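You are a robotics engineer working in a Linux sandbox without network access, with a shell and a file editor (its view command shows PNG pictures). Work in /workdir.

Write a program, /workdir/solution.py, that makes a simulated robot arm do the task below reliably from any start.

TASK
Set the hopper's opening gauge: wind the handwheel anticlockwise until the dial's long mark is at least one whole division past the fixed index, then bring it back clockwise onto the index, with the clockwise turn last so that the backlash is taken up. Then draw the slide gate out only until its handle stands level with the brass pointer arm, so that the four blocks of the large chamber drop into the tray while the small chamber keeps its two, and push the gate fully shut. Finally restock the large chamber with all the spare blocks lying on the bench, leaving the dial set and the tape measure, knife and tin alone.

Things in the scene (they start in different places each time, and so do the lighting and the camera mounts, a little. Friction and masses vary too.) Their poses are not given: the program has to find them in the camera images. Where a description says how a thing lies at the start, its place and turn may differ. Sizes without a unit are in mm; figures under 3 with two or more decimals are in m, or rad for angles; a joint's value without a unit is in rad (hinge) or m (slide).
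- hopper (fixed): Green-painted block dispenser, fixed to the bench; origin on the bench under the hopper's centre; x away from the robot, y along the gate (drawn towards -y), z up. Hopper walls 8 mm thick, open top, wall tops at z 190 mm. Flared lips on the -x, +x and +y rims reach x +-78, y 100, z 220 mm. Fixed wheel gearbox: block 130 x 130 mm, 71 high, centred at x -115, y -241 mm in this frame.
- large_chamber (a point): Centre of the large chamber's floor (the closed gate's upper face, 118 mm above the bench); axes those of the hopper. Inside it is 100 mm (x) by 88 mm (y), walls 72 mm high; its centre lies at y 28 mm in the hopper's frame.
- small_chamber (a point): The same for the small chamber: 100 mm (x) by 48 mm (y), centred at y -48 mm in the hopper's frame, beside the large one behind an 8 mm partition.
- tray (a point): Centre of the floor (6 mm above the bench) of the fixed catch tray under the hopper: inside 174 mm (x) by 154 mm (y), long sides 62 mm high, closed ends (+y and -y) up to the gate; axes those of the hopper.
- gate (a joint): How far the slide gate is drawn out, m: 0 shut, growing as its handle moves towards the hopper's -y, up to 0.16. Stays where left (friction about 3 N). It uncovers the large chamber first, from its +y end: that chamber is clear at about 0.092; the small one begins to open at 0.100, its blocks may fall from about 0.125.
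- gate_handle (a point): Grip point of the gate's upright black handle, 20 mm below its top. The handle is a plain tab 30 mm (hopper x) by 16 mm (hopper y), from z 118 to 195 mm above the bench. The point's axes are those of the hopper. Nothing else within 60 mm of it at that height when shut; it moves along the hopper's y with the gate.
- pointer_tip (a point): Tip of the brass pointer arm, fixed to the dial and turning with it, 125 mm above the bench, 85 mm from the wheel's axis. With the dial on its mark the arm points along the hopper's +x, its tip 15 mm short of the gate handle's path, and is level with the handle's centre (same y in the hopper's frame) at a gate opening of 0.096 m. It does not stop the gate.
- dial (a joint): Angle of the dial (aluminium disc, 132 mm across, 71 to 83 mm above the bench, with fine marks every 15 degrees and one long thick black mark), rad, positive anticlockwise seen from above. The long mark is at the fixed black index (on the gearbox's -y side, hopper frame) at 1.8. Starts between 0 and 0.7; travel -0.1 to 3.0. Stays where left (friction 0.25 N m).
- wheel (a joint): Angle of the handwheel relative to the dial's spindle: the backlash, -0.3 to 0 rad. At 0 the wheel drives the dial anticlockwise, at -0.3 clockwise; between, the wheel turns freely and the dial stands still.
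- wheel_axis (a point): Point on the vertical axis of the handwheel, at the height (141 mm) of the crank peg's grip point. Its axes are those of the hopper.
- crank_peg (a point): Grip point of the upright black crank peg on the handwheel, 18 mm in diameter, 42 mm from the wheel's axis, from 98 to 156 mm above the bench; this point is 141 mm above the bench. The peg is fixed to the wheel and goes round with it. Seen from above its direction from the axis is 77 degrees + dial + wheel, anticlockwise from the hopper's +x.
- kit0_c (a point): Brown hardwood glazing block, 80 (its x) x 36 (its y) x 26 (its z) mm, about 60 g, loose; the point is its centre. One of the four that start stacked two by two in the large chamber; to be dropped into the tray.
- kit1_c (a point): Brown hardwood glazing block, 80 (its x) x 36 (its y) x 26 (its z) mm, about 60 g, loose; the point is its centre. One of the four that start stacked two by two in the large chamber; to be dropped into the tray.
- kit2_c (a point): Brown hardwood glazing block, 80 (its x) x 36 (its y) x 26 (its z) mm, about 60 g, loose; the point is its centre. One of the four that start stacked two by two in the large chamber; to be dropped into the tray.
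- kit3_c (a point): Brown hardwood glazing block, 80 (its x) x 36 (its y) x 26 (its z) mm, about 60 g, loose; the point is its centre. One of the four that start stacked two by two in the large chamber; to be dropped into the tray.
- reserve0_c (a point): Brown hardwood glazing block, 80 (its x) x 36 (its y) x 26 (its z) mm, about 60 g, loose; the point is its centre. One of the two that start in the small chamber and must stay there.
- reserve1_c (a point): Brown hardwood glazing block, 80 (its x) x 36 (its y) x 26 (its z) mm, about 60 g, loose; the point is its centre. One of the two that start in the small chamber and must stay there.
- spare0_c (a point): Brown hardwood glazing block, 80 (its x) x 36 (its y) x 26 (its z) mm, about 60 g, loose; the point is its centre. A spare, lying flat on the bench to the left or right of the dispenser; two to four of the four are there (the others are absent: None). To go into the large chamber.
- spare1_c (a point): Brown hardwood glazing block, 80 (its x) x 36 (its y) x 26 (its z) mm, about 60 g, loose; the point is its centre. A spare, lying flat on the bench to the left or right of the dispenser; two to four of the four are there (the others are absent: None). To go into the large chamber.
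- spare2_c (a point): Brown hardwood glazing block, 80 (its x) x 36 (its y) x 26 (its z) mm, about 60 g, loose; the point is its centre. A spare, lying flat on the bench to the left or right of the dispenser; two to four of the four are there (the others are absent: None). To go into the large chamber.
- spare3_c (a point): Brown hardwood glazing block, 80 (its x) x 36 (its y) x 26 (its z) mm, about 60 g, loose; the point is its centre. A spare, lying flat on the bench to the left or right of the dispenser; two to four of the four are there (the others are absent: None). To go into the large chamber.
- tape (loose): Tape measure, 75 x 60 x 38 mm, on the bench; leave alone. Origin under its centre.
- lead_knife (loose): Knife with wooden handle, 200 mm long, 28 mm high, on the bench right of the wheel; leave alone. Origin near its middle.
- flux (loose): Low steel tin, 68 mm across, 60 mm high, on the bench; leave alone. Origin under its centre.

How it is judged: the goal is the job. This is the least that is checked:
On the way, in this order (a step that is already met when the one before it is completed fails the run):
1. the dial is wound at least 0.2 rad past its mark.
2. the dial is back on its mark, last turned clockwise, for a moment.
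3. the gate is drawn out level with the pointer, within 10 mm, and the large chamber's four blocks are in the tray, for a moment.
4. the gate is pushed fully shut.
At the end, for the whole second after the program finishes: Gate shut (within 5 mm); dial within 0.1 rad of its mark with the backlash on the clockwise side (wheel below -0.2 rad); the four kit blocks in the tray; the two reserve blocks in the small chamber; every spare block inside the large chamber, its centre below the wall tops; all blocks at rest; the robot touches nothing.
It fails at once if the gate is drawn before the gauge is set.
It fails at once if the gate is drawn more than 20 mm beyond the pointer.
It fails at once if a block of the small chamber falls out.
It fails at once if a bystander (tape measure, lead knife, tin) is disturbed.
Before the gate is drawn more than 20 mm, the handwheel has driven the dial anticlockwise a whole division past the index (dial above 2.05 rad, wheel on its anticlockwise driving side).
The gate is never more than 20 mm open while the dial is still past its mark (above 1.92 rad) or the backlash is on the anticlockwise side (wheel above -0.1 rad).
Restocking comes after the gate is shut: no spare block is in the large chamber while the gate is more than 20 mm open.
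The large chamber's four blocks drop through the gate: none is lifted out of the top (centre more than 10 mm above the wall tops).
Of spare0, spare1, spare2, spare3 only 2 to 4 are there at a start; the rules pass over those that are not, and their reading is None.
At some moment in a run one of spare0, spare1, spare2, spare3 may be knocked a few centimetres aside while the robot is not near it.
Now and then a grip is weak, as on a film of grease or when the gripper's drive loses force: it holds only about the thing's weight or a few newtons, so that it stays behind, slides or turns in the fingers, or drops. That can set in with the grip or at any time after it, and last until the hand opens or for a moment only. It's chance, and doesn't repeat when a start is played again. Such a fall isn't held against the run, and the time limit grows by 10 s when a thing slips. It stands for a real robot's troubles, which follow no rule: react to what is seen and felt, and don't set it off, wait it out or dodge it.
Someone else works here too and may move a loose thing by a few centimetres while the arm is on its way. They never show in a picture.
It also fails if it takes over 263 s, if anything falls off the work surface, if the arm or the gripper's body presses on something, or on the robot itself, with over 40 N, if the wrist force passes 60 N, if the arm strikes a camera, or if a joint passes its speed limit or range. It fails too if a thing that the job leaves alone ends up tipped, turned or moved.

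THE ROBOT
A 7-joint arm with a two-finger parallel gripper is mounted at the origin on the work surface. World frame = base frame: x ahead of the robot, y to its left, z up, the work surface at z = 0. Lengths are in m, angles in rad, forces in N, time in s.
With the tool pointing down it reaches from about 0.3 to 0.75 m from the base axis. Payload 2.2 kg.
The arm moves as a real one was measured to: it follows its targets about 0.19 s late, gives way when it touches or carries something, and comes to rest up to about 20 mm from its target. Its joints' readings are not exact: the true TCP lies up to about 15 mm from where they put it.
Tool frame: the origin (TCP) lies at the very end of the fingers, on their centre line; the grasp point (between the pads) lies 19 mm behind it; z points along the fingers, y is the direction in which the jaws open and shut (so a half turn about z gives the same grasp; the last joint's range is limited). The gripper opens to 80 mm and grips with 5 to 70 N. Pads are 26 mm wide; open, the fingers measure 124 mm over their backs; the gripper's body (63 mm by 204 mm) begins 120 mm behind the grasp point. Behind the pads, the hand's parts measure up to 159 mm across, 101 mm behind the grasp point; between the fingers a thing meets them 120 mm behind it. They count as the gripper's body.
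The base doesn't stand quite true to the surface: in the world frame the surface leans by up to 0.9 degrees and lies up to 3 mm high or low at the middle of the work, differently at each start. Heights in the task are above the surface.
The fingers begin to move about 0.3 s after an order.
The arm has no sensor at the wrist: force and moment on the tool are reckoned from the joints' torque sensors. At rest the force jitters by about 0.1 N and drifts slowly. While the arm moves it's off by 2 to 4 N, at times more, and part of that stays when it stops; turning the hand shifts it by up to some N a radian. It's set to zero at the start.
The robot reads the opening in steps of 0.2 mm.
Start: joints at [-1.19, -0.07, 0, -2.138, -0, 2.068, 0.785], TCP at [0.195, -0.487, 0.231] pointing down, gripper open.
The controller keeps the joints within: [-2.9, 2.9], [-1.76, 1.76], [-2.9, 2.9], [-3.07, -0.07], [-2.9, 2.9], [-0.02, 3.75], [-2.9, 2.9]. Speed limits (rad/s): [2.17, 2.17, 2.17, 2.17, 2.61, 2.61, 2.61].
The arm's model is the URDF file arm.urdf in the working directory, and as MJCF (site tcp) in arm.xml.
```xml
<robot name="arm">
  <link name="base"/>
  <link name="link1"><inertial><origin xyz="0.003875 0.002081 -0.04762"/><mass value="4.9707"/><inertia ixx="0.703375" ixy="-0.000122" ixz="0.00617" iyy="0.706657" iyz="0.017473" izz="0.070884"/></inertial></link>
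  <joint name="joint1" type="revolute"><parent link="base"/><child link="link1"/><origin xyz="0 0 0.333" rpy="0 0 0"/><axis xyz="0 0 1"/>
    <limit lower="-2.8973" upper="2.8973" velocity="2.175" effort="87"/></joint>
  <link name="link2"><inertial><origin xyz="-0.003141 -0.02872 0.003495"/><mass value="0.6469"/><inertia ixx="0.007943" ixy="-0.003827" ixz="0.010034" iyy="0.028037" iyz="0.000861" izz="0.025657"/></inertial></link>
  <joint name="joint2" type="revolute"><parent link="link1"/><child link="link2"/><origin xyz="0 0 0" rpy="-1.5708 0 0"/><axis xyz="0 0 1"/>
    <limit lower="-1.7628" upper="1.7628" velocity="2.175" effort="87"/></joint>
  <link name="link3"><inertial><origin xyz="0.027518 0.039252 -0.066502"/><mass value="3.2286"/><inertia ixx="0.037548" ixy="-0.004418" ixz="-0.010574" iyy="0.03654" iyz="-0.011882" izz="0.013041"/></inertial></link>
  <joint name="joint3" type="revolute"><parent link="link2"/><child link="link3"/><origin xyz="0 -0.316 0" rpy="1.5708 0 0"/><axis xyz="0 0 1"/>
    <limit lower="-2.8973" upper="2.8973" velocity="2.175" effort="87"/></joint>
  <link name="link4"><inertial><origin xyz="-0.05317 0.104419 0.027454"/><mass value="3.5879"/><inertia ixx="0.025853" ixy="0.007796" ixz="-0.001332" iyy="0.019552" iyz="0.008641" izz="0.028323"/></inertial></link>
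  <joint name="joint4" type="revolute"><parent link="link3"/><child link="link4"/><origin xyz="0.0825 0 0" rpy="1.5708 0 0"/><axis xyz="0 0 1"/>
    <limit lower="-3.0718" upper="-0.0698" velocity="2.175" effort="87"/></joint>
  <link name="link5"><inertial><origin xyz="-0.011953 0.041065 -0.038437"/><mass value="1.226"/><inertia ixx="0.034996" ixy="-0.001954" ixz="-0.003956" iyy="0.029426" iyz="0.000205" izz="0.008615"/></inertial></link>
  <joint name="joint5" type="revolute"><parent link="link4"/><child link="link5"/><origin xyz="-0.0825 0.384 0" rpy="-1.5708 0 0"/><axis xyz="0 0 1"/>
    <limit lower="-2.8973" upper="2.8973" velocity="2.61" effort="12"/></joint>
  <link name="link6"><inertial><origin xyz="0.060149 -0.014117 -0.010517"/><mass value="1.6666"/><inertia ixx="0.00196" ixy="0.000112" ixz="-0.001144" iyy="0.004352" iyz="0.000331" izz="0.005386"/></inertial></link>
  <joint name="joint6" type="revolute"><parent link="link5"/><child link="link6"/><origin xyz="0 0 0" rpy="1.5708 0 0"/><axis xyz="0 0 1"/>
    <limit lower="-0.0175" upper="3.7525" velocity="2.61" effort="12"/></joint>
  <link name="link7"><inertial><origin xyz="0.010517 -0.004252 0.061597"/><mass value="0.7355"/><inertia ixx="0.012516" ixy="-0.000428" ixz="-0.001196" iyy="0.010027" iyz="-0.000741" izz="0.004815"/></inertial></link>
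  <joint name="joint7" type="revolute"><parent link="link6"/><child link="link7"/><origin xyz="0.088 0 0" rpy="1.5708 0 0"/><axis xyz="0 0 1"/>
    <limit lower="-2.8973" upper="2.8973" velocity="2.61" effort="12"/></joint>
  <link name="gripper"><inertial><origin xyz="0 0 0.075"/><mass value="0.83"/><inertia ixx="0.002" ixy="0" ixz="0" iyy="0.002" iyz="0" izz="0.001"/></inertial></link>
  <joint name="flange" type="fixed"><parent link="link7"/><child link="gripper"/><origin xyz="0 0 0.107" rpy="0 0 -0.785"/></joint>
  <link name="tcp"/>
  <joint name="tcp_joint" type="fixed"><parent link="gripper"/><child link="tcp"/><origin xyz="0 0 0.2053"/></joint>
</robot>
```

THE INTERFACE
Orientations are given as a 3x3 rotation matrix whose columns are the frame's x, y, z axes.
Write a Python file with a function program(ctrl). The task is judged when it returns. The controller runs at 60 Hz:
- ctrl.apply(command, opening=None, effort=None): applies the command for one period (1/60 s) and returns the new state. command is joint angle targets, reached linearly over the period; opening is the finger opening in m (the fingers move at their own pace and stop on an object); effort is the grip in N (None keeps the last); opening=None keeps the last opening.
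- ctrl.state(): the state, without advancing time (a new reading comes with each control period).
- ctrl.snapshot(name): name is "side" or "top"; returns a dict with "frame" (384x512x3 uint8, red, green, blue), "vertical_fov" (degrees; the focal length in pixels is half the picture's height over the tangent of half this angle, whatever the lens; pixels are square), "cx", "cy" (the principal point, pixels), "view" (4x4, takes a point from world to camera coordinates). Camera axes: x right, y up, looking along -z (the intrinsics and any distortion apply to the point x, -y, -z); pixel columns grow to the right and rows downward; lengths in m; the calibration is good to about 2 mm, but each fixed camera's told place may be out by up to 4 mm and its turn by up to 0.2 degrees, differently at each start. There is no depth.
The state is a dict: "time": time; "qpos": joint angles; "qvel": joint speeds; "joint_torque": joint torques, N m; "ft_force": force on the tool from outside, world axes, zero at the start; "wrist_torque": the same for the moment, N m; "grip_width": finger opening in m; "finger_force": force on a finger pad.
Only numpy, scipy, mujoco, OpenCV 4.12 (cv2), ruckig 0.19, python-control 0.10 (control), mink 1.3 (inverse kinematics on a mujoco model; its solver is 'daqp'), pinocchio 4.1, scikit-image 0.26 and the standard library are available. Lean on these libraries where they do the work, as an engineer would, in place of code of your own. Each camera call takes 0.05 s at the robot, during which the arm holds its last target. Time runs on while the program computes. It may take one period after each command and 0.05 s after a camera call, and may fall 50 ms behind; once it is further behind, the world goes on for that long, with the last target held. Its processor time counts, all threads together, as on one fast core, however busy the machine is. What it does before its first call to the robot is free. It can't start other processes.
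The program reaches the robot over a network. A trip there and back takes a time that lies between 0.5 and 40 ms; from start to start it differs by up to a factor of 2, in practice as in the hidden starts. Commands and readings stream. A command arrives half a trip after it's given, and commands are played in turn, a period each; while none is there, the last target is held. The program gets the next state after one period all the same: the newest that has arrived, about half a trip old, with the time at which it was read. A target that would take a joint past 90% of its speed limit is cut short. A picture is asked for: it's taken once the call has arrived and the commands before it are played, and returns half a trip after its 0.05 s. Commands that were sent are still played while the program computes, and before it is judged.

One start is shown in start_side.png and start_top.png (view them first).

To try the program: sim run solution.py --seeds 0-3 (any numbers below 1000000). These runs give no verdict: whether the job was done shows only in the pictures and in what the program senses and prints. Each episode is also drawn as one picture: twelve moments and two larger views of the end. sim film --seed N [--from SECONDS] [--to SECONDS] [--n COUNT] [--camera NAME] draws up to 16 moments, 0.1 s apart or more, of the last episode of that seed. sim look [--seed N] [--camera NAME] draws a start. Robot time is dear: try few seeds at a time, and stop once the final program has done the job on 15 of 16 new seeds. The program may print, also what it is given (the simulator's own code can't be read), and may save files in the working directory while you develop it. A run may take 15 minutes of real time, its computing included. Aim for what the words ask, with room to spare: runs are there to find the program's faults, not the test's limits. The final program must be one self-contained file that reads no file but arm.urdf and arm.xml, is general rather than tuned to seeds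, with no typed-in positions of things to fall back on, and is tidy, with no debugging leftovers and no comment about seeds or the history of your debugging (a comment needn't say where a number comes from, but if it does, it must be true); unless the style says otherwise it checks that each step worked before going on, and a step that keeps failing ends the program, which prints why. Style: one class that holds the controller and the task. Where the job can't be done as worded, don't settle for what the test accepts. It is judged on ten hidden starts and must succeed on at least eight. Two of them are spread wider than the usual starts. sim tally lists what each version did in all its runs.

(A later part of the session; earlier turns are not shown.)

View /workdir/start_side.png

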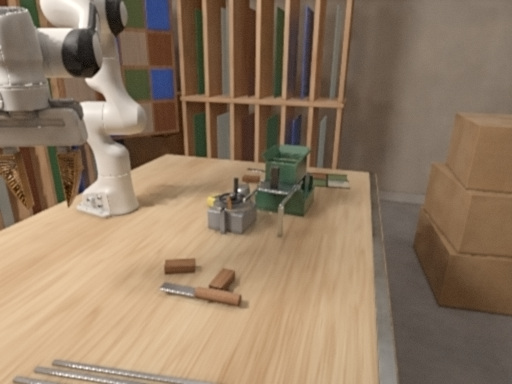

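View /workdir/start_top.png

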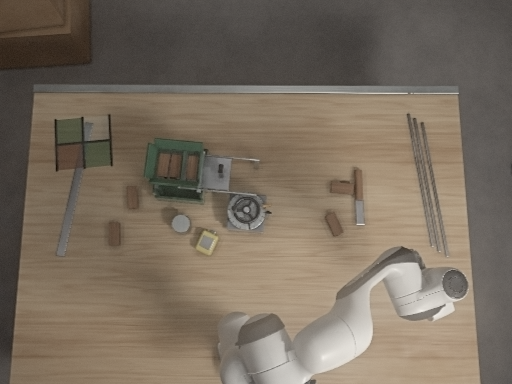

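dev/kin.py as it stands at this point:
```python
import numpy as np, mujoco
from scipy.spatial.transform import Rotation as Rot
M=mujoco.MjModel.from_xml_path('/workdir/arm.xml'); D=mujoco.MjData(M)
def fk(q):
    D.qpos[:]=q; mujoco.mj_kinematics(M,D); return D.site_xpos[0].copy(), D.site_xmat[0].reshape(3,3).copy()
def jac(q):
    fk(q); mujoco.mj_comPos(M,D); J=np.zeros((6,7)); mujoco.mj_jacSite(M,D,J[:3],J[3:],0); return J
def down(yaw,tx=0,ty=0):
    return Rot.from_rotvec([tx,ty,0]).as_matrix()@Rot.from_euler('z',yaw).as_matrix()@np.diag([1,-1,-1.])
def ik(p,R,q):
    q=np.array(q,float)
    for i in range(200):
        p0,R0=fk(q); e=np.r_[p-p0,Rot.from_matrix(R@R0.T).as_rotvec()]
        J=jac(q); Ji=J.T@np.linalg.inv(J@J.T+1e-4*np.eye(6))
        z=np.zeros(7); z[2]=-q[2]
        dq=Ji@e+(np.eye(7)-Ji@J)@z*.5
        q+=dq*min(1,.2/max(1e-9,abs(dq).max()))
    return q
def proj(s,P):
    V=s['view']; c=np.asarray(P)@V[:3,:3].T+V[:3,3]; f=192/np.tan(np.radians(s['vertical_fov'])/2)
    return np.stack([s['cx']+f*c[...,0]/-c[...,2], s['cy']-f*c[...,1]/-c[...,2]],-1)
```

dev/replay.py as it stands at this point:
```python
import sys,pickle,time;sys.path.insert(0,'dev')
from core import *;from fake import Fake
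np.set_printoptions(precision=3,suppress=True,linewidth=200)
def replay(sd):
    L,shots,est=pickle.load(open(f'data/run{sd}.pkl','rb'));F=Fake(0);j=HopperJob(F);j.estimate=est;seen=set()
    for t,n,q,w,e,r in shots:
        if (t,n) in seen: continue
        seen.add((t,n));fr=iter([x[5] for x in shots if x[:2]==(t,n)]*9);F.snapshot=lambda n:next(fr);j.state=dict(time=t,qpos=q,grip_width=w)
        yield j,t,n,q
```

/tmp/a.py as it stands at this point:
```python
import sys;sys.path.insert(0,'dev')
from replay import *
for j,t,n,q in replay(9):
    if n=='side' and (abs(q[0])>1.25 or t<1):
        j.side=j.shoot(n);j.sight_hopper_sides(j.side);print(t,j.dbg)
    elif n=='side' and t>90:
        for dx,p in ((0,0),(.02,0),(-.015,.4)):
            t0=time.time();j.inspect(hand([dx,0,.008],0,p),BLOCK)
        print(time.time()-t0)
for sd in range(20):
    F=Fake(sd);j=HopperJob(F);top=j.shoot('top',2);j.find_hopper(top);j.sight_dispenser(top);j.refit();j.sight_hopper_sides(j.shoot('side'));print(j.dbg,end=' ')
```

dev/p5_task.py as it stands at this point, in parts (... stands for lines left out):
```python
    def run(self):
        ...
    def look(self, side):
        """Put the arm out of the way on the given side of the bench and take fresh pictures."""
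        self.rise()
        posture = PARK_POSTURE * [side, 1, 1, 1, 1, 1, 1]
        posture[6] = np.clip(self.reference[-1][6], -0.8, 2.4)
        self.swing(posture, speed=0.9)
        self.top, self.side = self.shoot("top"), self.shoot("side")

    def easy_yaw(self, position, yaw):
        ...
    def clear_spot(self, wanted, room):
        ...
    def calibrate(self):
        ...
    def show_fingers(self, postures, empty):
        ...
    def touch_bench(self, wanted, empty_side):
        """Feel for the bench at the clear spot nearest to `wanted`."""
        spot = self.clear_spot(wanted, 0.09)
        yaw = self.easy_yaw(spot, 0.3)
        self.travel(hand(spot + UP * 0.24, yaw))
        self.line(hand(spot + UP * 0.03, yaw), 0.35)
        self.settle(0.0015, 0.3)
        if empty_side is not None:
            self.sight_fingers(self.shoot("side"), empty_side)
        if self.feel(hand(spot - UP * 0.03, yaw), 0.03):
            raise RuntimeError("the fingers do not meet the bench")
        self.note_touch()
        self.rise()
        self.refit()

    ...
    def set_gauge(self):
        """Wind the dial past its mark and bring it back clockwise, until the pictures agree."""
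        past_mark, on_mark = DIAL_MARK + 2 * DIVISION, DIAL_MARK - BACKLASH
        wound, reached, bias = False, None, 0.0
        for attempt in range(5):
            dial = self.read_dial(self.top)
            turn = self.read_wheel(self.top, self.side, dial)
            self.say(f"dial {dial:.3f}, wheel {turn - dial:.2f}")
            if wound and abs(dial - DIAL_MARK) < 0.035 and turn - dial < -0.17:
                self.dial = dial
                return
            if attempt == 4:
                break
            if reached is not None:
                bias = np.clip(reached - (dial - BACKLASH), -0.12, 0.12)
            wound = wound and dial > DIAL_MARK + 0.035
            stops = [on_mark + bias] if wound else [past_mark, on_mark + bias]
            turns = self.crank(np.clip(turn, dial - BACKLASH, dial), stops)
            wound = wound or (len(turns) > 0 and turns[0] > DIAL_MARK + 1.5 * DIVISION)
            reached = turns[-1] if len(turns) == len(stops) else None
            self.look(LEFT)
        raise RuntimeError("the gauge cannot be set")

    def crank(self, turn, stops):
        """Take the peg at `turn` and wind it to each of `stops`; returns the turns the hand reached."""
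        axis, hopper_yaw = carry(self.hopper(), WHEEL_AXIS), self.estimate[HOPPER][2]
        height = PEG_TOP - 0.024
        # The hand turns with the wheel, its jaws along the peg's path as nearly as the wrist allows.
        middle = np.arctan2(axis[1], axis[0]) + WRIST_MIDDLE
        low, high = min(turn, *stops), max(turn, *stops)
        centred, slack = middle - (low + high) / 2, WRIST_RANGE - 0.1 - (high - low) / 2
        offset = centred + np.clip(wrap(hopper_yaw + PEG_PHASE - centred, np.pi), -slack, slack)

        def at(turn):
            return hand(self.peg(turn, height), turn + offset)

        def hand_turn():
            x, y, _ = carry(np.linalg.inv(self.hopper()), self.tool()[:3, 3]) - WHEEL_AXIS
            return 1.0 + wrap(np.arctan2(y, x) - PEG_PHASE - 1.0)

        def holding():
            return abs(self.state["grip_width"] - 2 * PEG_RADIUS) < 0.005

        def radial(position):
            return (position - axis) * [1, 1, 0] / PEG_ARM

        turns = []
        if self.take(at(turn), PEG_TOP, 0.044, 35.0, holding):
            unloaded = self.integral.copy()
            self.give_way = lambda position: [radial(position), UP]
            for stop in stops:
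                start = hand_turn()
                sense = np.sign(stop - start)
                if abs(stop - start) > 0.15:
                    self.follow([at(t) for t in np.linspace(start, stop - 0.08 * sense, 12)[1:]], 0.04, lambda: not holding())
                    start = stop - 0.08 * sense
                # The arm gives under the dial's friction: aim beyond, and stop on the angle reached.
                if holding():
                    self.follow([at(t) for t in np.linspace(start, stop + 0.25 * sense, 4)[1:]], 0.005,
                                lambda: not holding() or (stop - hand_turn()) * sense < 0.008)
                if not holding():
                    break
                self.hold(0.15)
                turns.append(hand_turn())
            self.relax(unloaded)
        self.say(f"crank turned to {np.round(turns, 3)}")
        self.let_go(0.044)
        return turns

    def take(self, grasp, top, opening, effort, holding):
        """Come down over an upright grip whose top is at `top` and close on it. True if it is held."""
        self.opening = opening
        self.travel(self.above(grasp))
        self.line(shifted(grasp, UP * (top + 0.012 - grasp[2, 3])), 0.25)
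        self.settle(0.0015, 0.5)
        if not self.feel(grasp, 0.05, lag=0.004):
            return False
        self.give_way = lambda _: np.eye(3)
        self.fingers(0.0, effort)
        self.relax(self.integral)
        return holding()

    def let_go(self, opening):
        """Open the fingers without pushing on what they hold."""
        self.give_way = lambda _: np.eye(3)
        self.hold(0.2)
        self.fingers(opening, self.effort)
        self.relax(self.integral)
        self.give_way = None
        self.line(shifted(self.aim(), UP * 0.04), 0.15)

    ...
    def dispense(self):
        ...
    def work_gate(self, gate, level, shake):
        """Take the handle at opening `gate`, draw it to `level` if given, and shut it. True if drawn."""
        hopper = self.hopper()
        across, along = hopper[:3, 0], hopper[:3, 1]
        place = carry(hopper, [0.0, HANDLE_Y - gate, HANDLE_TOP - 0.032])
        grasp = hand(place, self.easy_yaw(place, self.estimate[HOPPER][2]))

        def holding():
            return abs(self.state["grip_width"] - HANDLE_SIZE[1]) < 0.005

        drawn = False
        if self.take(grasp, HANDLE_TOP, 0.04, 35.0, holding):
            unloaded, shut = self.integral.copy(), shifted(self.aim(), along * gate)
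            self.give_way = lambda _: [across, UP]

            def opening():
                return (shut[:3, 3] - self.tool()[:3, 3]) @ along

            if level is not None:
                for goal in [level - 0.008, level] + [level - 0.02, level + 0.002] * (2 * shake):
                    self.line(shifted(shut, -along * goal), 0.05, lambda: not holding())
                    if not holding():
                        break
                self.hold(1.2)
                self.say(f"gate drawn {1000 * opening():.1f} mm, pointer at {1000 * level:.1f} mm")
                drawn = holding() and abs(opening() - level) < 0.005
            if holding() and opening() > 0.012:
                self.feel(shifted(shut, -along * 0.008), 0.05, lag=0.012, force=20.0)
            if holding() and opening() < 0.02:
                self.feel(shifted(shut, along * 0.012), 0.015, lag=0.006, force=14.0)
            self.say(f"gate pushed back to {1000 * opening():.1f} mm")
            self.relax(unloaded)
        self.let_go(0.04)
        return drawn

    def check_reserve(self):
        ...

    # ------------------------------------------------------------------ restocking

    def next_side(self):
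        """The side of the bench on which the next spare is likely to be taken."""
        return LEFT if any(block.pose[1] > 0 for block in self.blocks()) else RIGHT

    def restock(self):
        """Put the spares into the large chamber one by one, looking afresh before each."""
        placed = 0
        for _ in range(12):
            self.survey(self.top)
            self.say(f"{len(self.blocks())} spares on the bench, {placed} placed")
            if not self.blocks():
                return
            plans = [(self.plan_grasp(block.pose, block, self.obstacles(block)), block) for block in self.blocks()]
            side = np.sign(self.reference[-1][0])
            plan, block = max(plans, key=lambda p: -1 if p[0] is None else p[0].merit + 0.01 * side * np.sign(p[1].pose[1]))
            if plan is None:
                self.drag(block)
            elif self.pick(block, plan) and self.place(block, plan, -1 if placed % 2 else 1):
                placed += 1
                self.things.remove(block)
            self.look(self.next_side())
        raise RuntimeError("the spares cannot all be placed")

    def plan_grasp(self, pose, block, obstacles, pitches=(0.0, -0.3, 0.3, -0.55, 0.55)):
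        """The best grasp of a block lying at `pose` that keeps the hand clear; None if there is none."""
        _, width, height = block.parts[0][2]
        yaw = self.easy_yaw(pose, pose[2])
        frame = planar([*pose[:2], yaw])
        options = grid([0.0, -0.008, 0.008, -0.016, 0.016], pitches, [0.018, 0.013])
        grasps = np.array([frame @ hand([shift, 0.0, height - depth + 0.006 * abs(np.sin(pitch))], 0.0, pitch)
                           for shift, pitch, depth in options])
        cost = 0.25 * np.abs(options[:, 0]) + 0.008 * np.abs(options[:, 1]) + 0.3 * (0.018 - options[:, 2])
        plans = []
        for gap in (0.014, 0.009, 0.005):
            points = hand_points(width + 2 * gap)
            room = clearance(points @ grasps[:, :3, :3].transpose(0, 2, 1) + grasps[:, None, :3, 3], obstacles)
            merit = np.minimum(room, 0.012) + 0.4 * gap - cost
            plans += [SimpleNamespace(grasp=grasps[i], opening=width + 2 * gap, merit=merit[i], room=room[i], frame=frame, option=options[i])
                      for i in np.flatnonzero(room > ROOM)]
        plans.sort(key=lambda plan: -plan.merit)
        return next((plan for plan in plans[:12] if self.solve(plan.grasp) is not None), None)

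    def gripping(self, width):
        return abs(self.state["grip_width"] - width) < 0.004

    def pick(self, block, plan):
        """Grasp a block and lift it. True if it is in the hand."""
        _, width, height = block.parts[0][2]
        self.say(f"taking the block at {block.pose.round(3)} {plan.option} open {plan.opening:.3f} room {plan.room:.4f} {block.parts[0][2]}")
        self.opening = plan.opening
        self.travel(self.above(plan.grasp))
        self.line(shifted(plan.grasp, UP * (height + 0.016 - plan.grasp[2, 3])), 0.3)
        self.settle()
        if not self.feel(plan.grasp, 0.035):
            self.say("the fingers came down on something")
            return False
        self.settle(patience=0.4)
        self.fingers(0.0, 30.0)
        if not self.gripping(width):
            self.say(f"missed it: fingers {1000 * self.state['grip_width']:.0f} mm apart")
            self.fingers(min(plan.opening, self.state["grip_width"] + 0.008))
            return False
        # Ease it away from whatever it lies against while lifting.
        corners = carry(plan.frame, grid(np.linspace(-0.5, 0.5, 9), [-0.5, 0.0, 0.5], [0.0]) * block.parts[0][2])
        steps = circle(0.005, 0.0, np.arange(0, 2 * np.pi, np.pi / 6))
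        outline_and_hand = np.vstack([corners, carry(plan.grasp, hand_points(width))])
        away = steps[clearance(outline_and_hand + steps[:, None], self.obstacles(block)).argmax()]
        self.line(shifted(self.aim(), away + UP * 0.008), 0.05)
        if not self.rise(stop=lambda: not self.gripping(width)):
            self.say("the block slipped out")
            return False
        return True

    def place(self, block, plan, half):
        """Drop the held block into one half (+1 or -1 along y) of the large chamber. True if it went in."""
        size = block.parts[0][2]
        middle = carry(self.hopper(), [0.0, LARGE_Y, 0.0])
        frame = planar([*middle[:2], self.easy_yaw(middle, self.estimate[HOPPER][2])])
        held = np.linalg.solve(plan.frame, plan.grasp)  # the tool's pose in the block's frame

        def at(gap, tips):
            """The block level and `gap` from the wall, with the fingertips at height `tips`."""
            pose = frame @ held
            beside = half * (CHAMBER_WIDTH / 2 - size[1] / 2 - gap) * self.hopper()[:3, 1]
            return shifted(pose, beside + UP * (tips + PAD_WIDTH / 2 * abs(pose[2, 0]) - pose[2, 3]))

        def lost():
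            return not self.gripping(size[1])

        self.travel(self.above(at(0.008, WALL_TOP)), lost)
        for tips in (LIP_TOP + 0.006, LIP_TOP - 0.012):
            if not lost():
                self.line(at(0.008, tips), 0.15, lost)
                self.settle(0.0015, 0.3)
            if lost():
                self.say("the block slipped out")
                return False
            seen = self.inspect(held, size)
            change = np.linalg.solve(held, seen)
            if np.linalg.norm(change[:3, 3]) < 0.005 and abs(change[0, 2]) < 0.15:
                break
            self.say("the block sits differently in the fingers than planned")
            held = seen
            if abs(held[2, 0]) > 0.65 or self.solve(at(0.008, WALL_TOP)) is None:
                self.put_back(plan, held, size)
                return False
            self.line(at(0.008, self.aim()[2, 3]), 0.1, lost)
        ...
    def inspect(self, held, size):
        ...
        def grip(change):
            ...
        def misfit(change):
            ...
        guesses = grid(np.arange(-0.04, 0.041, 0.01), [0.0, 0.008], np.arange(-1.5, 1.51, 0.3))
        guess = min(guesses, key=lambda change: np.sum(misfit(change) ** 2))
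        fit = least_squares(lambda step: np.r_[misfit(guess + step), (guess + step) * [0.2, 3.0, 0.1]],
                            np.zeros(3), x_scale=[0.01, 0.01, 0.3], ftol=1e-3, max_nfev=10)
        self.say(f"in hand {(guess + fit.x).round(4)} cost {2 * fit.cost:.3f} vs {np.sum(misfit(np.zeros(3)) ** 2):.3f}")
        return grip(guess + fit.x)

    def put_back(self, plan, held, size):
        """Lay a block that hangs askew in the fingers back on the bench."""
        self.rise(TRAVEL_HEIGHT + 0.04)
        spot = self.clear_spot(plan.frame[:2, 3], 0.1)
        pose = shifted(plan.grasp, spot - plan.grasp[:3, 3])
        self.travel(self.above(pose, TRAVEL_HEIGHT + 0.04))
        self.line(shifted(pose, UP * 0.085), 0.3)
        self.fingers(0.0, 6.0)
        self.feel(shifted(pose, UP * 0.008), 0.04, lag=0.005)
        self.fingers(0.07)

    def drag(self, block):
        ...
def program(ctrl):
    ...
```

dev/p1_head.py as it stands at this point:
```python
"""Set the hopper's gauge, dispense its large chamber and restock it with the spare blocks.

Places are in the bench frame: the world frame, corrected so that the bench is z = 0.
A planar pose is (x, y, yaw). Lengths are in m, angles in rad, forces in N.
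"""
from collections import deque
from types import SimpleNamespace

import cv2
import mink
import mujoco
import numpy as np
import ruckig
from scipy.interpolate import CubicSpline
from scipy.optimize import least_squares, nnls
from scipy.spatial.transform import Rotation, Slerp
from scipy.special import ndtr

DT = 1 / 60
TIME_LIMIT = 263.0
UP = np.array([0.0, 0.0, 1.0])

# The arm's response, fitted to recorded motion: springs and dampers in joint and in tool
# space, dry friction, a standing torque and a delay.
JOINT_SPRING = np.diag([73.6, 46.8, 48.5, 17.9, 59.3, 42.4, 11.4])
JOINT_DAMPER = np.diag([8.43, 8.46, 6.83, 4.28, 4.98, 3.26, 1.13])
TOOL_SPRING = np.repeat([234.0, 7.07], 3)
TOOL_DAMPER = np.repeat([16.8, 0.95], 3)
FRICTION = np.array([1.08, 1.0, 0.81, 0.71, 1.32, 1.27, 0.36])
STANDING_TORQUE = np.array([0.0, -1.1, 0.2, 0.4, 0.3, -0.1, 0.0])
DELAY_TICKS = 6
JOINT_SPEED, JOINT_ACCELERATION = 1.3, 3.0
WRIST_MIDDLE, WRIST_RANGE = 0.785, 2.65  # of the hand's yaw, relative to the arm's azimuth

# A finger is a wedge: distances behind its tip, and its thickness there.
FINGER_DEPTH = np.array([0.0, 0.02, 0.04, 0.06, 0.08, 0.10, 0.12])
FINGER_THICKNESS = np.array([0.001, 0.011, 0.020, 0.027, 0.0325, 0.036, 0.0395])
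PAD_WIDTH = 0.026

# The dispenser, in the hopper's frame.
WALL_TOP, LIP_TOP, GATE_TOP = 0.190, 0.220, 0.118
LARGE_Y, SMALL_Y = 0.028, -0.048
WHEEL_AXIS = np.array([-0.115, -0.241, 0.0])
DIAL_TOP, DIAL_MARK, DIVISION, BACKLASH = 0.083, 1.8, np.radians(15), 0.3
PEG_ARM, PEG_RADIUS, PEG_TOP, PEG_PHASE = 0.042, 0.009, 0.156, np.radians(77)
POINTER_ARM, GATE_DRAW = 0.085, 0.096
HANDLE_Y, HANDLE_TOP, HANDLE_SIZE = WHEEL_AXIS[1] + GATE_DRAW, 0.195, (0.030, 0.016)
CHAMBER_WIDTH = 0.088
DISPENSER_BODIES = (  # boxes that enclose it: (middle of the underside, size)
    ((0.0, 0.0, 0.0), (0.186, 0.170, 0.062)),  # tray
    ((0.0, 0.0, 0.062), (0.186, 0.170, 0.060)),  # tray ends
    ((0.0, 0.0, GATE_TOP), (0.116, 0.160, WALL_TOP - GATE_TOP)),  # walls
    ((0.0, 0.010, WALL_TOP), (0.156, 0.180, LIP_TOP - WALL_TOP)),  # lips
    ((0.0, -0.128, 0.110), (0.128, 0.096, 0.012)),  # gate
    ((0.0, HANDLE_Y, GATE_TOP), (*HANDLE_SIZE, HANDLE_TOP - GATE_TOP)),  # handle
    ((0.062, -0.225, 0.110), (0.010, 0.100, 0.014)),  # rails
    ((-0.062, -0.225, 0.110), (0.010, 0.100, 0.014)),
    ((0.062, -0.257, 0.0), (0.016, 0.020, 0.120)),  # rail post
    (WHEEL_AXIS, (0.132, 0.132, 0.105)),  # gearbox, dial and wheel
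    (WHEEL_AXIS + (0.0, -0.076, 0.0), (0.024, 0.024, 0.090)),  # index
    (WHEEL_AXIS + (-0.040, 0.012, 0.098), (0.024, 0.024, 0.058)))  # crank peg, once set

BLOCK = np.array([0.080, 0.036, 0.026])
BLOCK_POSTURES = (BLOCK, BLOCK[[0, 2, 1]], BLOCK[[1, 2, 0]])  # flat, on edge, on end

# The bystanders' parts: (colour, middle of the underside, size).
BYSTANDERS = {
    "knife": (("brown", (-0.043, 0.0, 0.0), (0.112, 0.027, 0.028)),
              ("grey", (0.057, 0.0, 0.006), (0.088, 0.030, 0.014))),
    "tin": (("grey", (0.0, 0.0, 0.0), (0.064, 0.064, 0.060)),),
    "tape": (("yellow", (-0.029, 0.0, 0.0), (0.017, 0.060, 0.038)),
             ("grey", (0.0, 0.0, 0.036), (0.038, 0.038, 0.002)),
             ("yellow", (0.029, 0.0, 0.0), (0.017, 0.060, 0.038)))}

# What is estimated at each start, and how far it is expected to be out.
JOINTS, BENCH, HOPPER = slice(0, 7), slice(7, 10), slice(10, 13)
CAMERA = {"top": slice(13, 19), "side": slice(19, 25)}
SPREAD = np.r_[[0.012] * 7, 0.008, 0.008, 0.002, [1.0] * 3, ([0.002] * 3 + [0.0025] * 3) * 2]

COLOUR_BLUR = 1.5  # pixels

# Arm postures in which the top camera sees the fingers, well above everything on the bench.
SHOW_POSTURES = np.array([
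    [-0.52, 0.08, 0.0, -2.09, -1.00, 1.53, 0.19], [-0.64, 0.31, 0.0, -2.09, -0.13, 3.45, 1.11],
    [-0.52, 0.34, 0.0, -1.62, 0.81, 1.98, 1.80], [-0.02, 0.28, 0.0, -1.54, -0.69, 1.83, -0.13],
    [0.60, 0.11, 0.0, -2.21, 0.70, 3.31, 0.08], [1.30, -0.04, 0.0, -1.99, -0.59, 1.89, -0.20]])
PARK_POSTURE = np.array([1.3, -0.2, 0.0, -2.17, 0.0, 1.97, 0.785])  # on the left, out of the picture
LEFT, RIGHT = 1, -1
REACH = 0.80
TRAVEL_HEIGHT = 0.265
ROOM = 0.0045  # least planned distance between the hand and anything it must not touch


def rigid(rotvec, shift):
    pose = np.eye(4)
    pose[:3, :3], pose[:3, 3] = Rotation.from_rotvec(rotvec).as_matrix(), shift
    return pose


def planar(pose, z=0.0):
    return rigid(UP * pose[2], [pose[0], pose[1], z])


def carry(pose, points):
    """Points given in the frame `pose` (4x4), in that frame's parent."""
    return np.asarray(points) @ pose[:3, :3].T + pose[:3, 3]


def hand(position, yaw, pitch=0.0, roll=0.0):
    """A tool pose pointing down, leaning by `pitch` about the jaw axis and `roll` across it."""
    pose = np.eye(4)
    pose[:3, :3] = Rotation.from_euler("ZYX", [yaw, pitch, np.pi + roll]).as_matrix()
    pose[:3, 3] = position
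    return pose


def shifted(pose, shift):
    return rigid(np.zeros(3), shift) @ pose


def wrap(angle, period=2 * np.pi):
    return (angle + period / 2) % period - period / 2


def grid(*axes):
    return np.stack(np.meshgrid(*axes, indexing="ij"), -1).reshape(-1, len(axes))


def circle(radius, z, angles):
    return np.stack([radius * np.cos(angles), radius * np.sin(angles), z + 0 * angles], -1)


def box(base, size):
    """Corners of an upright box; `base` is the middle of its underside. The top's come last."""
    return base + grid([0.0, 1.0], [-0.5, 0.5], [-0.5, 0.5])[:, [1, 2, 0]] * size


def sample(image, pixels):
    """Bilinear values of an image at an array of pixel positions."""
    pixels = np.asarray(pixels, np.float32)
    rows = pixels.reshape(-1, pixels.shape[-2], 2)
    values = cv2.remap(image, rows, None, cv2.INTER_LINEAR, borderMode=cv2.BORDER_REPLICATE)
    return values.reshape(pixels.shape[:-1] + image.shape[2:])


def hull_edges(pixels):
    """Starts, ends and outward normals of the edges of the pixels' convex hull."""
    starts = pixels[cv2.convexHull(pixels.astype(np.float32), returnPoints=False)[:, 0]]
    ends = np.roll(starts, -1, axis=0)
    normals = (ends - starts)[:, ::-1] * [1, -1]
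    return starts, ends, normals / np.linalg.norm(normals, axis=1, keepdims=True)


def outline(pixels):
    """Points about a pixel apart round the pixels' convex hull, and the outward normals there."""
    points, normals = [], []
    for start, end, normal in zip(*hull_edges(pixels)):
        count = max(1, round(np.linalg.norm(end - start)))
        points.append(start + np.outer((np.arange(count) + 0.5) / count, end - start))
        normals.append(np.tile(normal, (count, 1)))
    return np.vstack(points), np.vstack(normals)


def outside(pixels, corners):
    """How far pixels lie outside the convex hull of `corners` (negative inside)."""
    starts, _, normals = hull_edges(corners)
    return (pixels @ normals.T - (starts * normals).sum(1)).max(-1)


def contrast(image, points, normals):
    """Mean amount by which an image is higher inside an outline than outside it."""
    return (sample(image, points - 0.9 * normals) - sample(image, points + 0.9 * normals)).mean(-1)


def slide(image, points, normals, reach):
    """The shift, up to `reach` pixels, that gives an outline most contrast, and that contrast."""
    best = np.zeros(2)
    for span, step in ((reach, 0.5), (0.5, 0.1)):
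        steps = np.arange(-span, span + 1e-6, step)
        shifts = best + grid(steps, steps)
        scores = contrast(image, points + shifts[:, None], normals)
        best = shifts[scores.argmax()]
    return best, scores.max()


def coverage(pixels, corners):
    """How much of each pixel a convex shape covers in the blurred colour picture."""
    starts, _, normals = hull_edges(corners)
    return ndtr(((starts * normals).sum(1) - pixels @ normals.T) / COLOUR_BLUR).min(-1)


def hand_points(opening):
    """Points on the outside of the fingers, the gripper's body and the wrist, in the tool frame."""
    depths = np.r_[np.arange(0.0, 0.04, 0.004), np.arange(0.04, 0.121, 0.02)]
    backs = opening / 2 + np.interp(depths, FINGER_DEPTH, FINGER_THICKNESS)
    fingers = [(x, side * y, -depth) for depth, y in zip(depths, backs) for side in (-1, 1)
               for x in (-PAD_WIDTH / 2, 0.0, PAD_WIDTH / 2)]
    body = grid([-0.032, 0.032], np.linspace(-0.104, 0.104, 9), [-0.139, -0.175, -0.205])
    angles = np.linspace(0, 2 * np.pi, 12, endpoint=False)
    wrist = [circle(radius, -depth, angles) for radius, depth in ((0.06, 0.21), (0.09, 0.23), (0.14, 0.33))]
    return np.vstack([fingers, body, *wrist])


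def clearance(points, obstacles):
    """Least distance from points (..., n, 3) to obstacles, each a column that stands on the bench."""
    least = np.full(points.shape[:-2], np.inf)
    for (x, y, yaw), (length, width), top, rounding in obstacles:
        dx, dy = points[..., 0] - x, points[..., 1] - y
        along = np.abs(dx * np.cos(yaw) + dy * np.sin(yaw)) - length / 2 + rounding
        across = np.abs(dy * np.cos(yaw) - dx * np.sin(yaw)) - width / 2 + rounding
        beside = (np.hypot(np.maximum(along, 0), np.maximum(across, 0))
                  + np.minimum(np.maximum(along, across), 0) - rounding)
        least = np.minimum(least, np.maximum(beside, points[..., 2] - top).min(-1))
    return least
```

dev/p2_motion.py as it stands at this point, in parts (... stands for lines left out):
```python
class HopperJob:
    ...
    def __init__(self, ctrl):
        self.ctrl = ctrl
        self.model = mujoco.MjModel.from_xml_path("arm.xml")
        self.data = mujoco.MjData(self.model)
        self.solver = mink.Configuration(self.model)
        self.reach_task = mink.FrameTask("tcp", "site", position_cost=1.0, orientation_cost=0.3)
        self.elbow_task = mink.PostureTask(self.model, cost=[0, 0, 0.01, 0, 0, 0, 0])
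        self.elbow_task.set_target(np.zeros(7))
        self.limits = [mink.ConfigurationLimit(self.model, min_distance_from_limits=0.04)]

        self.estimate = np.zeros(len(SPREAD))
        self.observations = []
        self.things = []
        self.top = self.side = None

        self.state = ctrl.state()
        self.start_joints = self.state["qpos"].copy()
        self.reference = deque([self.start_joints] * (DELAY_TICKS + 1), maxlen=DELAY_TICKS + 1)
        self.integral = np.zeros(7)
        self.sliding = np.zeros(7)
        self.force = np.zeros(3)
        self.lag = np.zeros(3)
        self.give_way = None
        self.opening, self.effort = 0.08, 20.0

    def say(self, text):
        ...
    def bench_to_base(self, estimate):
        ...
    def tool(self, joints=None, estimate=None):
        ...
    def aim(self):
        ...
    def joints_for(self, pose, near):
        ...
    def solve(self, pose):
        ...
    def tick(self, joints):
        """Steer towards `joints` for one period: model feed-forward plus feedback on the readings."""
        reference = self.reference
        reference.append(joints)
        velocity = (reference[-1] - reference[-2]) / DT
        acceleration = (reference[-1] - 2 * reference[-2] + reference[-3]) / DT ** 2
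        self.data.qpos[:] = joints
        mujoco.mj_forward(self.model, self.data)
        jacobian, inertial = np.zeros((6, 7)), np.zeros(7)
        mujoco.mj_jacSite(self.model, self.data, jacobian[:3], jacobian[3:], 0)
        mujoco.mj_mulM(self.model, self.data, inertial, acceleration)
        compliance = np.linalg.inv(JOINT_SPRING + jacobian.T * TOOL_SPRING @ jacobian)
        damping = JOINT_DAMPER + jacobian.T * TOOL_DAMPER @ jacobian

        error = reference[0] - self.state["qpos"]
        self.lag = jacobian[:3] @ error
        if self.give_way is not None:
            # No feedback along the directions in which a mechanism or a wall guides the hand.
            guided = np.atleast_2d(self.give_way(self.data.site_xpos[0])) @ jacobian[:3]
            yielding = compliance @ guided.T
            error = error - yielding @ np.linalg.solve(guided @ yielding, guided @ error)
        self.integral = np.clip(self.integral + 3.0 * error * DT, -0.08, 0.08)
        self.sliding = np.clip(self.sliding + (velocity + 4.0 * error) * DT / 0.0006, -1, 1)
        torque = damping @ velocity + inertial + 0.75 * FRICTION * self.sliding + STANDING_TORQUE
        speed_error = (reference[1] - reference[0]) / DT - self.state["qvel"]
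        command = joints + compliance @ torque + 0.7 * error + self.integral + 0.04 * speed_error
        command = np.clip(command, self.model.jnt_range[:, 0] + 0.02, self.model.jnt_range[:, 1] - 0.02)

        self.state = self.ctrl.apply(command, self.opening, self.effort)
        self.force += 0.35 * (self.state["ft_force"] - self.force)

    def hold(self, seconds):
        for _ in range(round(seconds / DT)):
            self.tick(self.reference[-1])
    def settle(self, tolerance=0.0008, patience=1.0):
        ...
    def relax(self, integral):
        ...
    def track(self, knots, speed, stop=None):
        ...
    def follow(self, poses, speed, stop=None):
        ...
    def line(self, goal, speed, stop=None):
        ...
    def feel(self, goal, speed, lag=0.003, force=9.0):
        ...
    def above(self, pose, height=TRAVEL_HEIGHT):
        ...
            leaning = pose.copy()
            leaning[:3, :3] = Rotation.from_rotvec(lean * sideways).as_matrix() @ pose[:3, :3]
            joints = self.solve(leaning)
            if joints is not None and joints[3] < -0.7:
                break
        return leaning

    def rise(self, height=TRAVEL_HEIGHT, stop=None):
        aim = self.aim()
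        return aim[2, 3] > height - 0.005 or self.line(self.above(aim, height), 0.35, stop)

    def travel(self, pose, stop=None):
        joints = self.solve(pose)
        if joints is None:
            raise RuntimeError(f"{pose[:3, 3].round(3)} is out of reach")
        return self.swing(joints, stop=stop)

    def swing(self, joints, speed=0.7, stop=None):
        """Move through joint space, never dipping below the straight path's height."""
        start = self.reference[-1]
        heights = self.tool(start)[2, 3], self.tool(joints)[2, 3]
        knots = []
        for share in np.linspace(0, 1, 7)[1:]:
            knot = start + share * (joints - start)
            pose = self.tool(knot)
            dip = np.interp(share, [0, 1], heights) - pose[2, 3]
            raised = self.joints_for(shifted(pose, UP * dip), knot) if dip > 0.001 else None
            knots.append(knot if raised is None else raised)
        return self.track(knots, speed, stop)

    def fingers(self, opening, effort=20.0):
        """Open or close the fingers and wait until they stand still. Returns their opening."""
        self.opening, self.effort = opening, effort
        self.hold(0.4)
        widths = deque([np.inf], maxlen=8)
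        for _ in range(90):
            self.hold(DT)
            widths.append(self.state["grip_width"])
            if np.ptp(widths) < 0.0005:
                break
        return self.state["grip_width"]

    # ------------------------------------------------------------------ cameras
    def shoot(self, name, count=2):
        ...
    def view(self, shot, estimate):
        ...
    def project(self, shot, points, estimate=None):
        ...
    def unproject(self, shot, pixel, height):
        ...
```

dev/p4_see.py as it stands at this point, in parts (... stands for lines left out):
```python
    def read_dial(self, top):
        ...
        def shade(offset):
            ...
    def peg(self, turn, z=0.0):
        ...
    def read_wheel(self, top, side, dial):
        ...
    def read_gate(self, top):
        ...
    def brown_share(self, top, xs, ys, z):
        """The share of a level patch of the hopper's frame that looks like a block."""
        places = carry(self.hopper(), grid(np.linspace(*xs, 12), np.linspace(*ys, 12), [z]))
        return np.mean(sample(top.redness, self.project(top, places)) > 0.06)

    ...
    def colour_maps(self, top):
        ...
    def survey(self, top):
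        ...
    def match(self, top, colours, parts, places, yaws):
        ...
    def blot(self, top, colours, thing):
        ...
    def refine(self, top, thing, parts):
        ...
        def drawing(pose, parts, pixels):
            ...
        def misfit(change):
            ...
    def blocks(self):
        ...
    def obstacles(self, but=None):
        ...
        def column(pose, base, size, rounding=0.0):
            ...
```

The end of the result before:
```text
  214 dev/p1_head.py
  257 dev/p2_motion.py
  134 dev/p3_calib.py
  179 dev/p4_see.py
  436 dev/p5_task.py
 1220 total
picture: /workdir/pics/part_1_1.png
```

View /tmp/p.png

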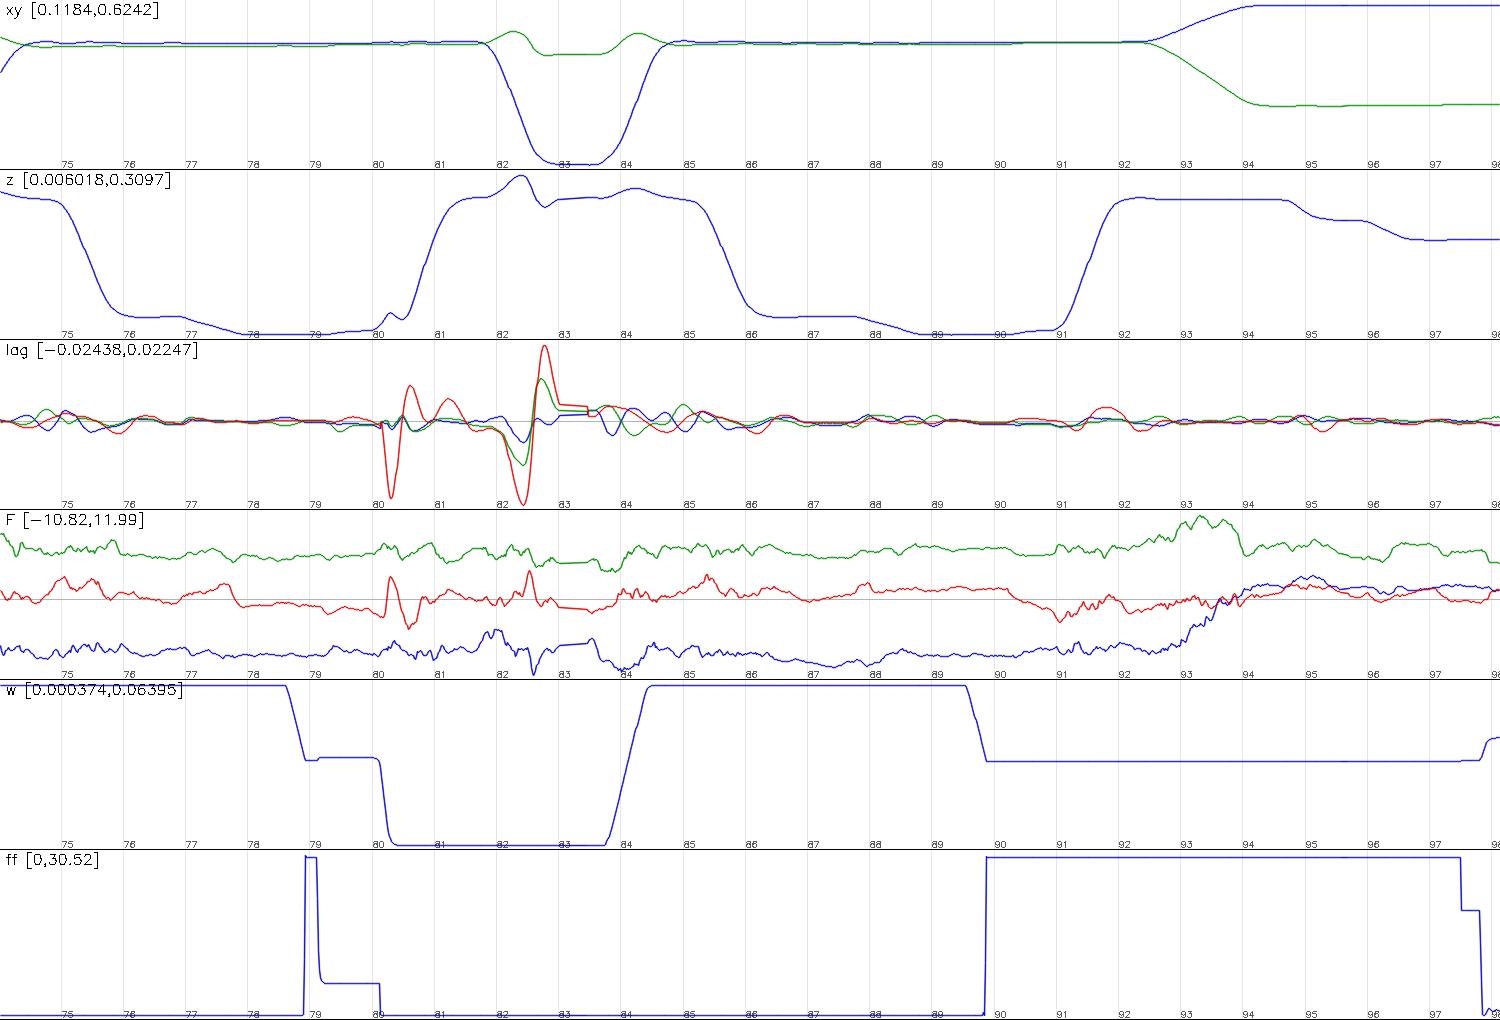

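```bash
cd /workdir; python - <<'E'
import sys;sys.path.insert(0,'dev')
from kin import *;import pickle
L,_,est=pickle.load(open('data/run9.pkl','rb'))
for t in (15.2,15.4,15.6,15.8,16):
    p=fk(L[np.argmin(abs(L[:,0]-t)),1:8]+est[:7])[0];print(t,p,np.linalg.norm(p-[.578,-.313,.013]))
E
python - <<'E'
s=open('/workdir/dev/p5_task.py').read()
a=s.index("    def restock(");b=s.index("    def plan_grasp(")
s=s[:a]+'''    def restock(self):
        """Put the spares into the large chamber one by one, looking afresh before each."""
        failures = 0
        self.bare = self.top
        while failures < 7:
            self.survey(self.top)
            blocks = self.blocks()
            self.spares = max(self.spares, len(blocks))
            placed = self.spares - len(blocks)
            self.say(f"{len(blocks)} of {self.spares} spares on the bench")
            self.check_chamber(placed)
            if not blocks:
                return
            side = np.sign(self.reference[-1][0])
            plans = [(self.plan_grasp(block.pose, block, self.obstacles(block)), block) for block in blocks]
            plan, block = max(plans, key=lambda option: -1 if option[0] is None
                              else option[0].merit + 0.01 * side * np.sign(option[1].pose[1]))
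            done = False
            if plan is None:
                self.drag(block)
            elif self.pick(block, plan):
                if block.parts[0][2][2] == BLOCK[0]:
                    self.lay_down(block.pose[:2], np.pi / 2)
                else:
                    done = self.place(block, plan, -1 if placed % 2 else 1)
            failures += not done
            if done:
                self.things = [thing for thing in self.things if thing is not block]
            self.look(self.next_side())
        raise RuntimeError("the spares cannot all be placed")

    def check_chamber(self, placed):
        """Make sure that the spares which have left the bench lie down inside the large chamber."""
        covered = self.brown_share(self.top, (-0.03, 0.04), (LARGE_Y - 0.035, LARGE_Y + 0.035), 0.15)
        rim = np.vstack([grid([-0.066, 0.066], np.linspace(-0.07, 0.07, 15), [0.205]),
                         grid(np.linspace(-0.05, 0.05, 11), [0.088], [0.205]),
                         grid(np.linspace(-0.05, 0.05, 11), np.linspace(-0.17, -0.085, 8), [0.14]),
                         WHEEL_AXIS + grid(np.linspace(-0.05, 0.05, 8), np.linspace(-0.05, 0.05, 8), [0.11])])
        astray = np.sum(sample(self.top.redness, self.project(self.top, carry(self.hopper(), rim))) > 0.02)
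        lip = carry(self.hopper(), grid(np.linspace(-0.045, 0.045, 19), [LARGE_Y], [0.202, 0.208]))
        proud = np.mean(sample(self.side.redness, self.project(self.side, lip)) > 0.0)
        self.say(f"covered {covered:.2f} astray {astray} proud {proud:.2f}")

'''+s[b:]
a=s.index("    def gripping(");b=s.index("        # Ease it away")
s=s[:a]+'''    def gripping(self, width):
        """Whether something `width` wide is between the fingers, whose soft pads give a little."""
        return -0.007 < self.state["grip_width"] - width < 0.003

    def grip(self, width, opening):
        """Close on something, and close afresh if the grip feels weak. True if it is held."""
        for _ in range(3):
            self.fingers(0.0, GRIP)
            if not self.gripping(width) or self.state["finger_force"] > 0.6 * GRIP:
                break
            self.say("the grip is weak")
            self.fingers(opening)
        return self.gripping(width)

    def moved(self, block):
        """Whether the side camera shows that the block has shifted since the survey."""
        edge, normals = outline(self.project(self.side, carry(planar(block.pose), box(*block.parts[0][1:]))))
        then, strength = slide(self.side.redness, edge, normals, 2)
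        now, _ = slide(self.shoot("side", 1).redness, edge + then, normals, 4)
        self.say(f"side check {then} {strength:.3f} {now}")
        return strength > 0.03 and np.linalg.norm(now) > 1.4

    def pick(self, block, plan):
        """Grasp a block and lift it. True if it is in the hand."""
        _, width, height = block.parts[0][2]
        self.say(f"taking the block at {block.pose.round(3)} {plan.option} open {plan.opening:.3f} room {plan.room:.4f} {block.parts[0][2]}")
        self.opening = plan.opening
        self.travel(self.above(plan.grasp))
        self.line(shifted(plan.grasp, UP * (height + 0.02 - plan.grasp[2, 3])), 0.3)
        self.settle()
        if self.moved(block):
            self.say("the block has been moved")
            return False
        if not self.feel(plan.grasp, 0.04):
            self.say("the fingers came down on something")
            return False
        self.settle(patience=0.4)
        if not self.grip(width, plan.opening):
            self.say(f"missed it: fingers {1000 * self.state['grip_width']:.0f} mm apart")
            self.fingers(min(plan.opening, self.state["grip_width"] + 0.008))
            return False
'''+s[b:]
s=s.replace("        if not self.rise(stop=lambda: not self.gripping(width)):\n","        self.rise()\n        if not self.gripping(width):\n")
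a=s.index("        def lost():");b=s.index("            seen = self.inspect")
s=s[:a]+'''        self.travel(self.above(at(0.008, WALL_TOP)))
        for tips in (LIP_TOP + 0.006, LIP_TOP - 0.012):
            self.line(at(0.008, tips), 0.15)
            self.settle(0.0015, 0.3)
            if not self.gripping(size[1]):
                self.say("the block slipped out")
                return False
'''+s[b:]
s=s.replace("                self.put_back(plan, held, size)\n","                self.lay_down(plan.frame[:2, 3], np.arctan2(-held[2, 0], held[0, 0]))\n").replace("self.aim()[2, 3]), 0.1, lost)","self.aim()[2, 3]), 0.1)")
s=s.replace("if np.linalg.norm(change[:3, 3]) < 0.005 and","if np.linalg.norm(change[:3, 3]) < 0.007 and")
a=s.index("    def put_back(");b=s.index("    def drag(")
s=s[:a]+'''    def lay_down(self, near, pitch):
        """Lay the held block, which is level when the hand leans by `pitch`, on a clear spot."""
        self.say("laying the block down to take it afresh")
        spot = self.clear_spot(near, 0.1)
        yaw = self.easy_yaw(spot, np.arctan2(spot[1], spot[0]) + np.pi / 2)
        pose = hand(spot, yaw, np.clip(pitch, -0.65, 0.65))
        self.rise(TRAVEL_HEIGHT + 0.035)
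        self.travel(self.above(pose, TRAVEL_HEIGHT + 0.035))
        self.line(shifted(pose, UP * 0.09), 0.3)
        self.settle(0.0015, 0.3)
        self.feel(shifted(pose, UP * 0.016), 0.04)
        self.fingers(0.06)

'''+s[b:]
s=s.replace('''        def holding():
            return abs(self.state["grip_width"] - 2 * PEG_RADIUS) < 0.005
''','''        def holding():
            return self.gripping(2 * PEG_RADIUS)
''').replace('''            return abs(self.state["grip_width"] - HANDLE_SIZE[1]) < 0.005
''','''            return self.gripping(HANDLE_SIZE[1])
''').replace("PEG_TOP, 0.044, 35.0, holding)","PEG_TOP, 2 * PEG_RADIUS)").replace("HANDLE_TOP, 0.04, 35.0, holding)","HANDLE_TOP, HANDLE_SIZE[1])")
s=s.replace("def take(self, grasp, top, opening, effort, holding):","def take(self, grasp, top, width):").replace("        self.opening = opening\n        self.travel(self.above(grasp))","        self.opening = HANDLE_OPENING\n        self.travel(self.above(grasp))")
s=s.replace("""        self.fingers(0.0, effort)
        self.relax(self.integral)
        return holding()""","""        held = self.grip(width, HANDLE_OPENING)
        self.relax(self.integral)
        return held""").replace("self.let_go(0.044)","self.let_go()").replace("self.let_go(0.04)","self.let_go()").replace("def let_go(self, opening):","def let_go(self):").replace("self.fingers(opening, self.effort)","self.fingers(HANDLE_OPENING)")
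s=s.replace("wound, reached, bias = False, None, 0.0","wound, reached, bias = False, None, -0.025  # the drive gives a little under load")
open('/workdir/dev/p5_task.py','w').write(s)
s=open('/workdir/dev/p1_head.py').read()
s=s.replace("JOINT_SPEED, JOINT_ACCELERATION = 1.3, 3.0","JOINT_SPEED, JOINT_ACCELERATION = 1.2, 2.4").replace("TRAVEL_HEIGHT = 0.265\n","TRAVEL_HEIGHT = 0.265\nGRIP = 35.0\nHANDLE_OPENING = 0.044  # for the crank peg and the gate's handle\n").replace("TIME_LIMIT = 263.0\n","")
open('/workdir/dev/p1_head.py','w').write(s)
s=open('/workdir/dev/p2_motion.py').read()
s=s.replace("def fingers(self, opening, effort=20.0):","def fingers(self, opening):").replace("self.opening, self.effort = opening, effort","self.opening = opening").replace("self.opening, self.effort = 0.08, 20.0","self.opening = 0.08").replace("self.opening, self.effort)","self.opening, GRIP)")
s=s.replace('''    def rise(self, height=TRAVEL_HEIGHT, stop=None):
        aim = self.aim()
        return aim[2, 3] > height - 0.005 or self.line(self.above(aim, height), 0.35, stop)
''','''    def rise(self, height=TRAVEL_HEIGHT):
        if self.aim()[2, 3] < height - 0.005:
            self.line(self.above(self.aim(), height), 0.35)
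''').replace("def travel(self, pose, stop=None):","def travel(self, pose):").replace("return self.swing(joints, stop=stop)","self.swing(joints)").replace("speed=0.7, stop=None):","speed=0.7):").replace("        return self.track(knots, speed, stop)\n\n    def fingers","        self.track(knots, speed)\n\n    def fingers")
s=s.replace("        return self.state[\"grip_width\"]\n\n    # ---","\n    # ---").replace(" Returns their opening.","")
open('/workdir/dev/p2_motion.py','w').write(s)
s=open('/workdir/dev/p4_see.py').read()
s=s.replace("self.project(top, places)) > 0.06)","self.project(top, places)) > -0.02)")
open('/workdir/dev/p4_see.py','w').write(s)
E
sed -i 's/self.fingers(0.0, GRIP)/self.fingers(0.0)/' dev/p5_task.py; cat dev/p[1-5]_*.py > dev/core.py
cat > /tmp/a.py <<'E'
import sys;sys.path.insert(0,'dev')
from replay import *
for sd in (9,7,1,29):
  print(sd)
  for j,t,n,q in replay(sd):
    if n=='top' and abs(q[0])>1.29 and t>36: j.top=j.shoot(n)
    if n=='side' and abs(q[0])>1.25 and t>36: j.side=j.shoot(n);j.check_chamber(0);print(j.brown_share(j.top, (-0.03, 0.03), (SMALL_Y - 0.015, SMALL_Y + 0.015), 0.17))
E
python /tmp/a.py
```

```text
15.2 [ 0.55933244 -0.45264036  0.2263057 ] 0.2556310423822335
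15.4 [ 0.55985113 -0.45502251  0.17960462] 0.21967447589833553
15.6 [ 0.56081612 -0.45768302  0.11588433] 0.17836380252706496
15.8 [ 0.56126924 -0.45818462  0.06018377] 0.15357343837388
16 [ 0.55957499 -0.45725316  0.03790954] 0.1475430100022225
9
[ 37.5 s] covered 0.99 astray 0 proud 0.00
1.0
[ 57.7 s] covered 0.99 astray 0 proud 0.00
1.0
[ 71.6 s] covered 0.99 astray 0 proud 0.00
1.0
[ 88.7 s] covered 0.00 astray 0 proud 0.00
1.0
[105.5 s] covered 0.51 astray 0 proud 0.00
1.0
[122.6 s] covered 0.87 astray 0 proud 0.00
1.0
[141.3 s] covered 0.91 astray 0 proud 0.00
1.0
7
[ 37.4 s] covered 0.91 astray 0 proud 0.00
0.9652777777777778
[ 54.8 s] covered 0.91 astray 0 proud 0.00
0.9722222222222222
[ 72.1 s] covered 0.00 astray 0 proud 0.00
0.8541666666666666
1
[ 36.9 s] covered 1.00 astray 0 proud 0.00
1.0
[ 54.6 s] covered 1.00 astray 0 proud 0.00
1.0
[ 72.2 s] covered 0.00 astray 0 proud 0.00
0.9861111111111112
[ 83.0 s] covered 0.00 astray 0 proud 0.00
0.9930555555555556
29
[ 37.5 s] covered 1.00 astray 0 proud 0.00
1.0
[ 55.8 s] covered 1.00 astray 0 proud 0.00
1.0
[ 67.7 s] covered 1.00 astray 0 proud 0.00
1.0
[ 86.1 s] covered 0.00 astray 0 proud 0.00
0.9861111111111112
```

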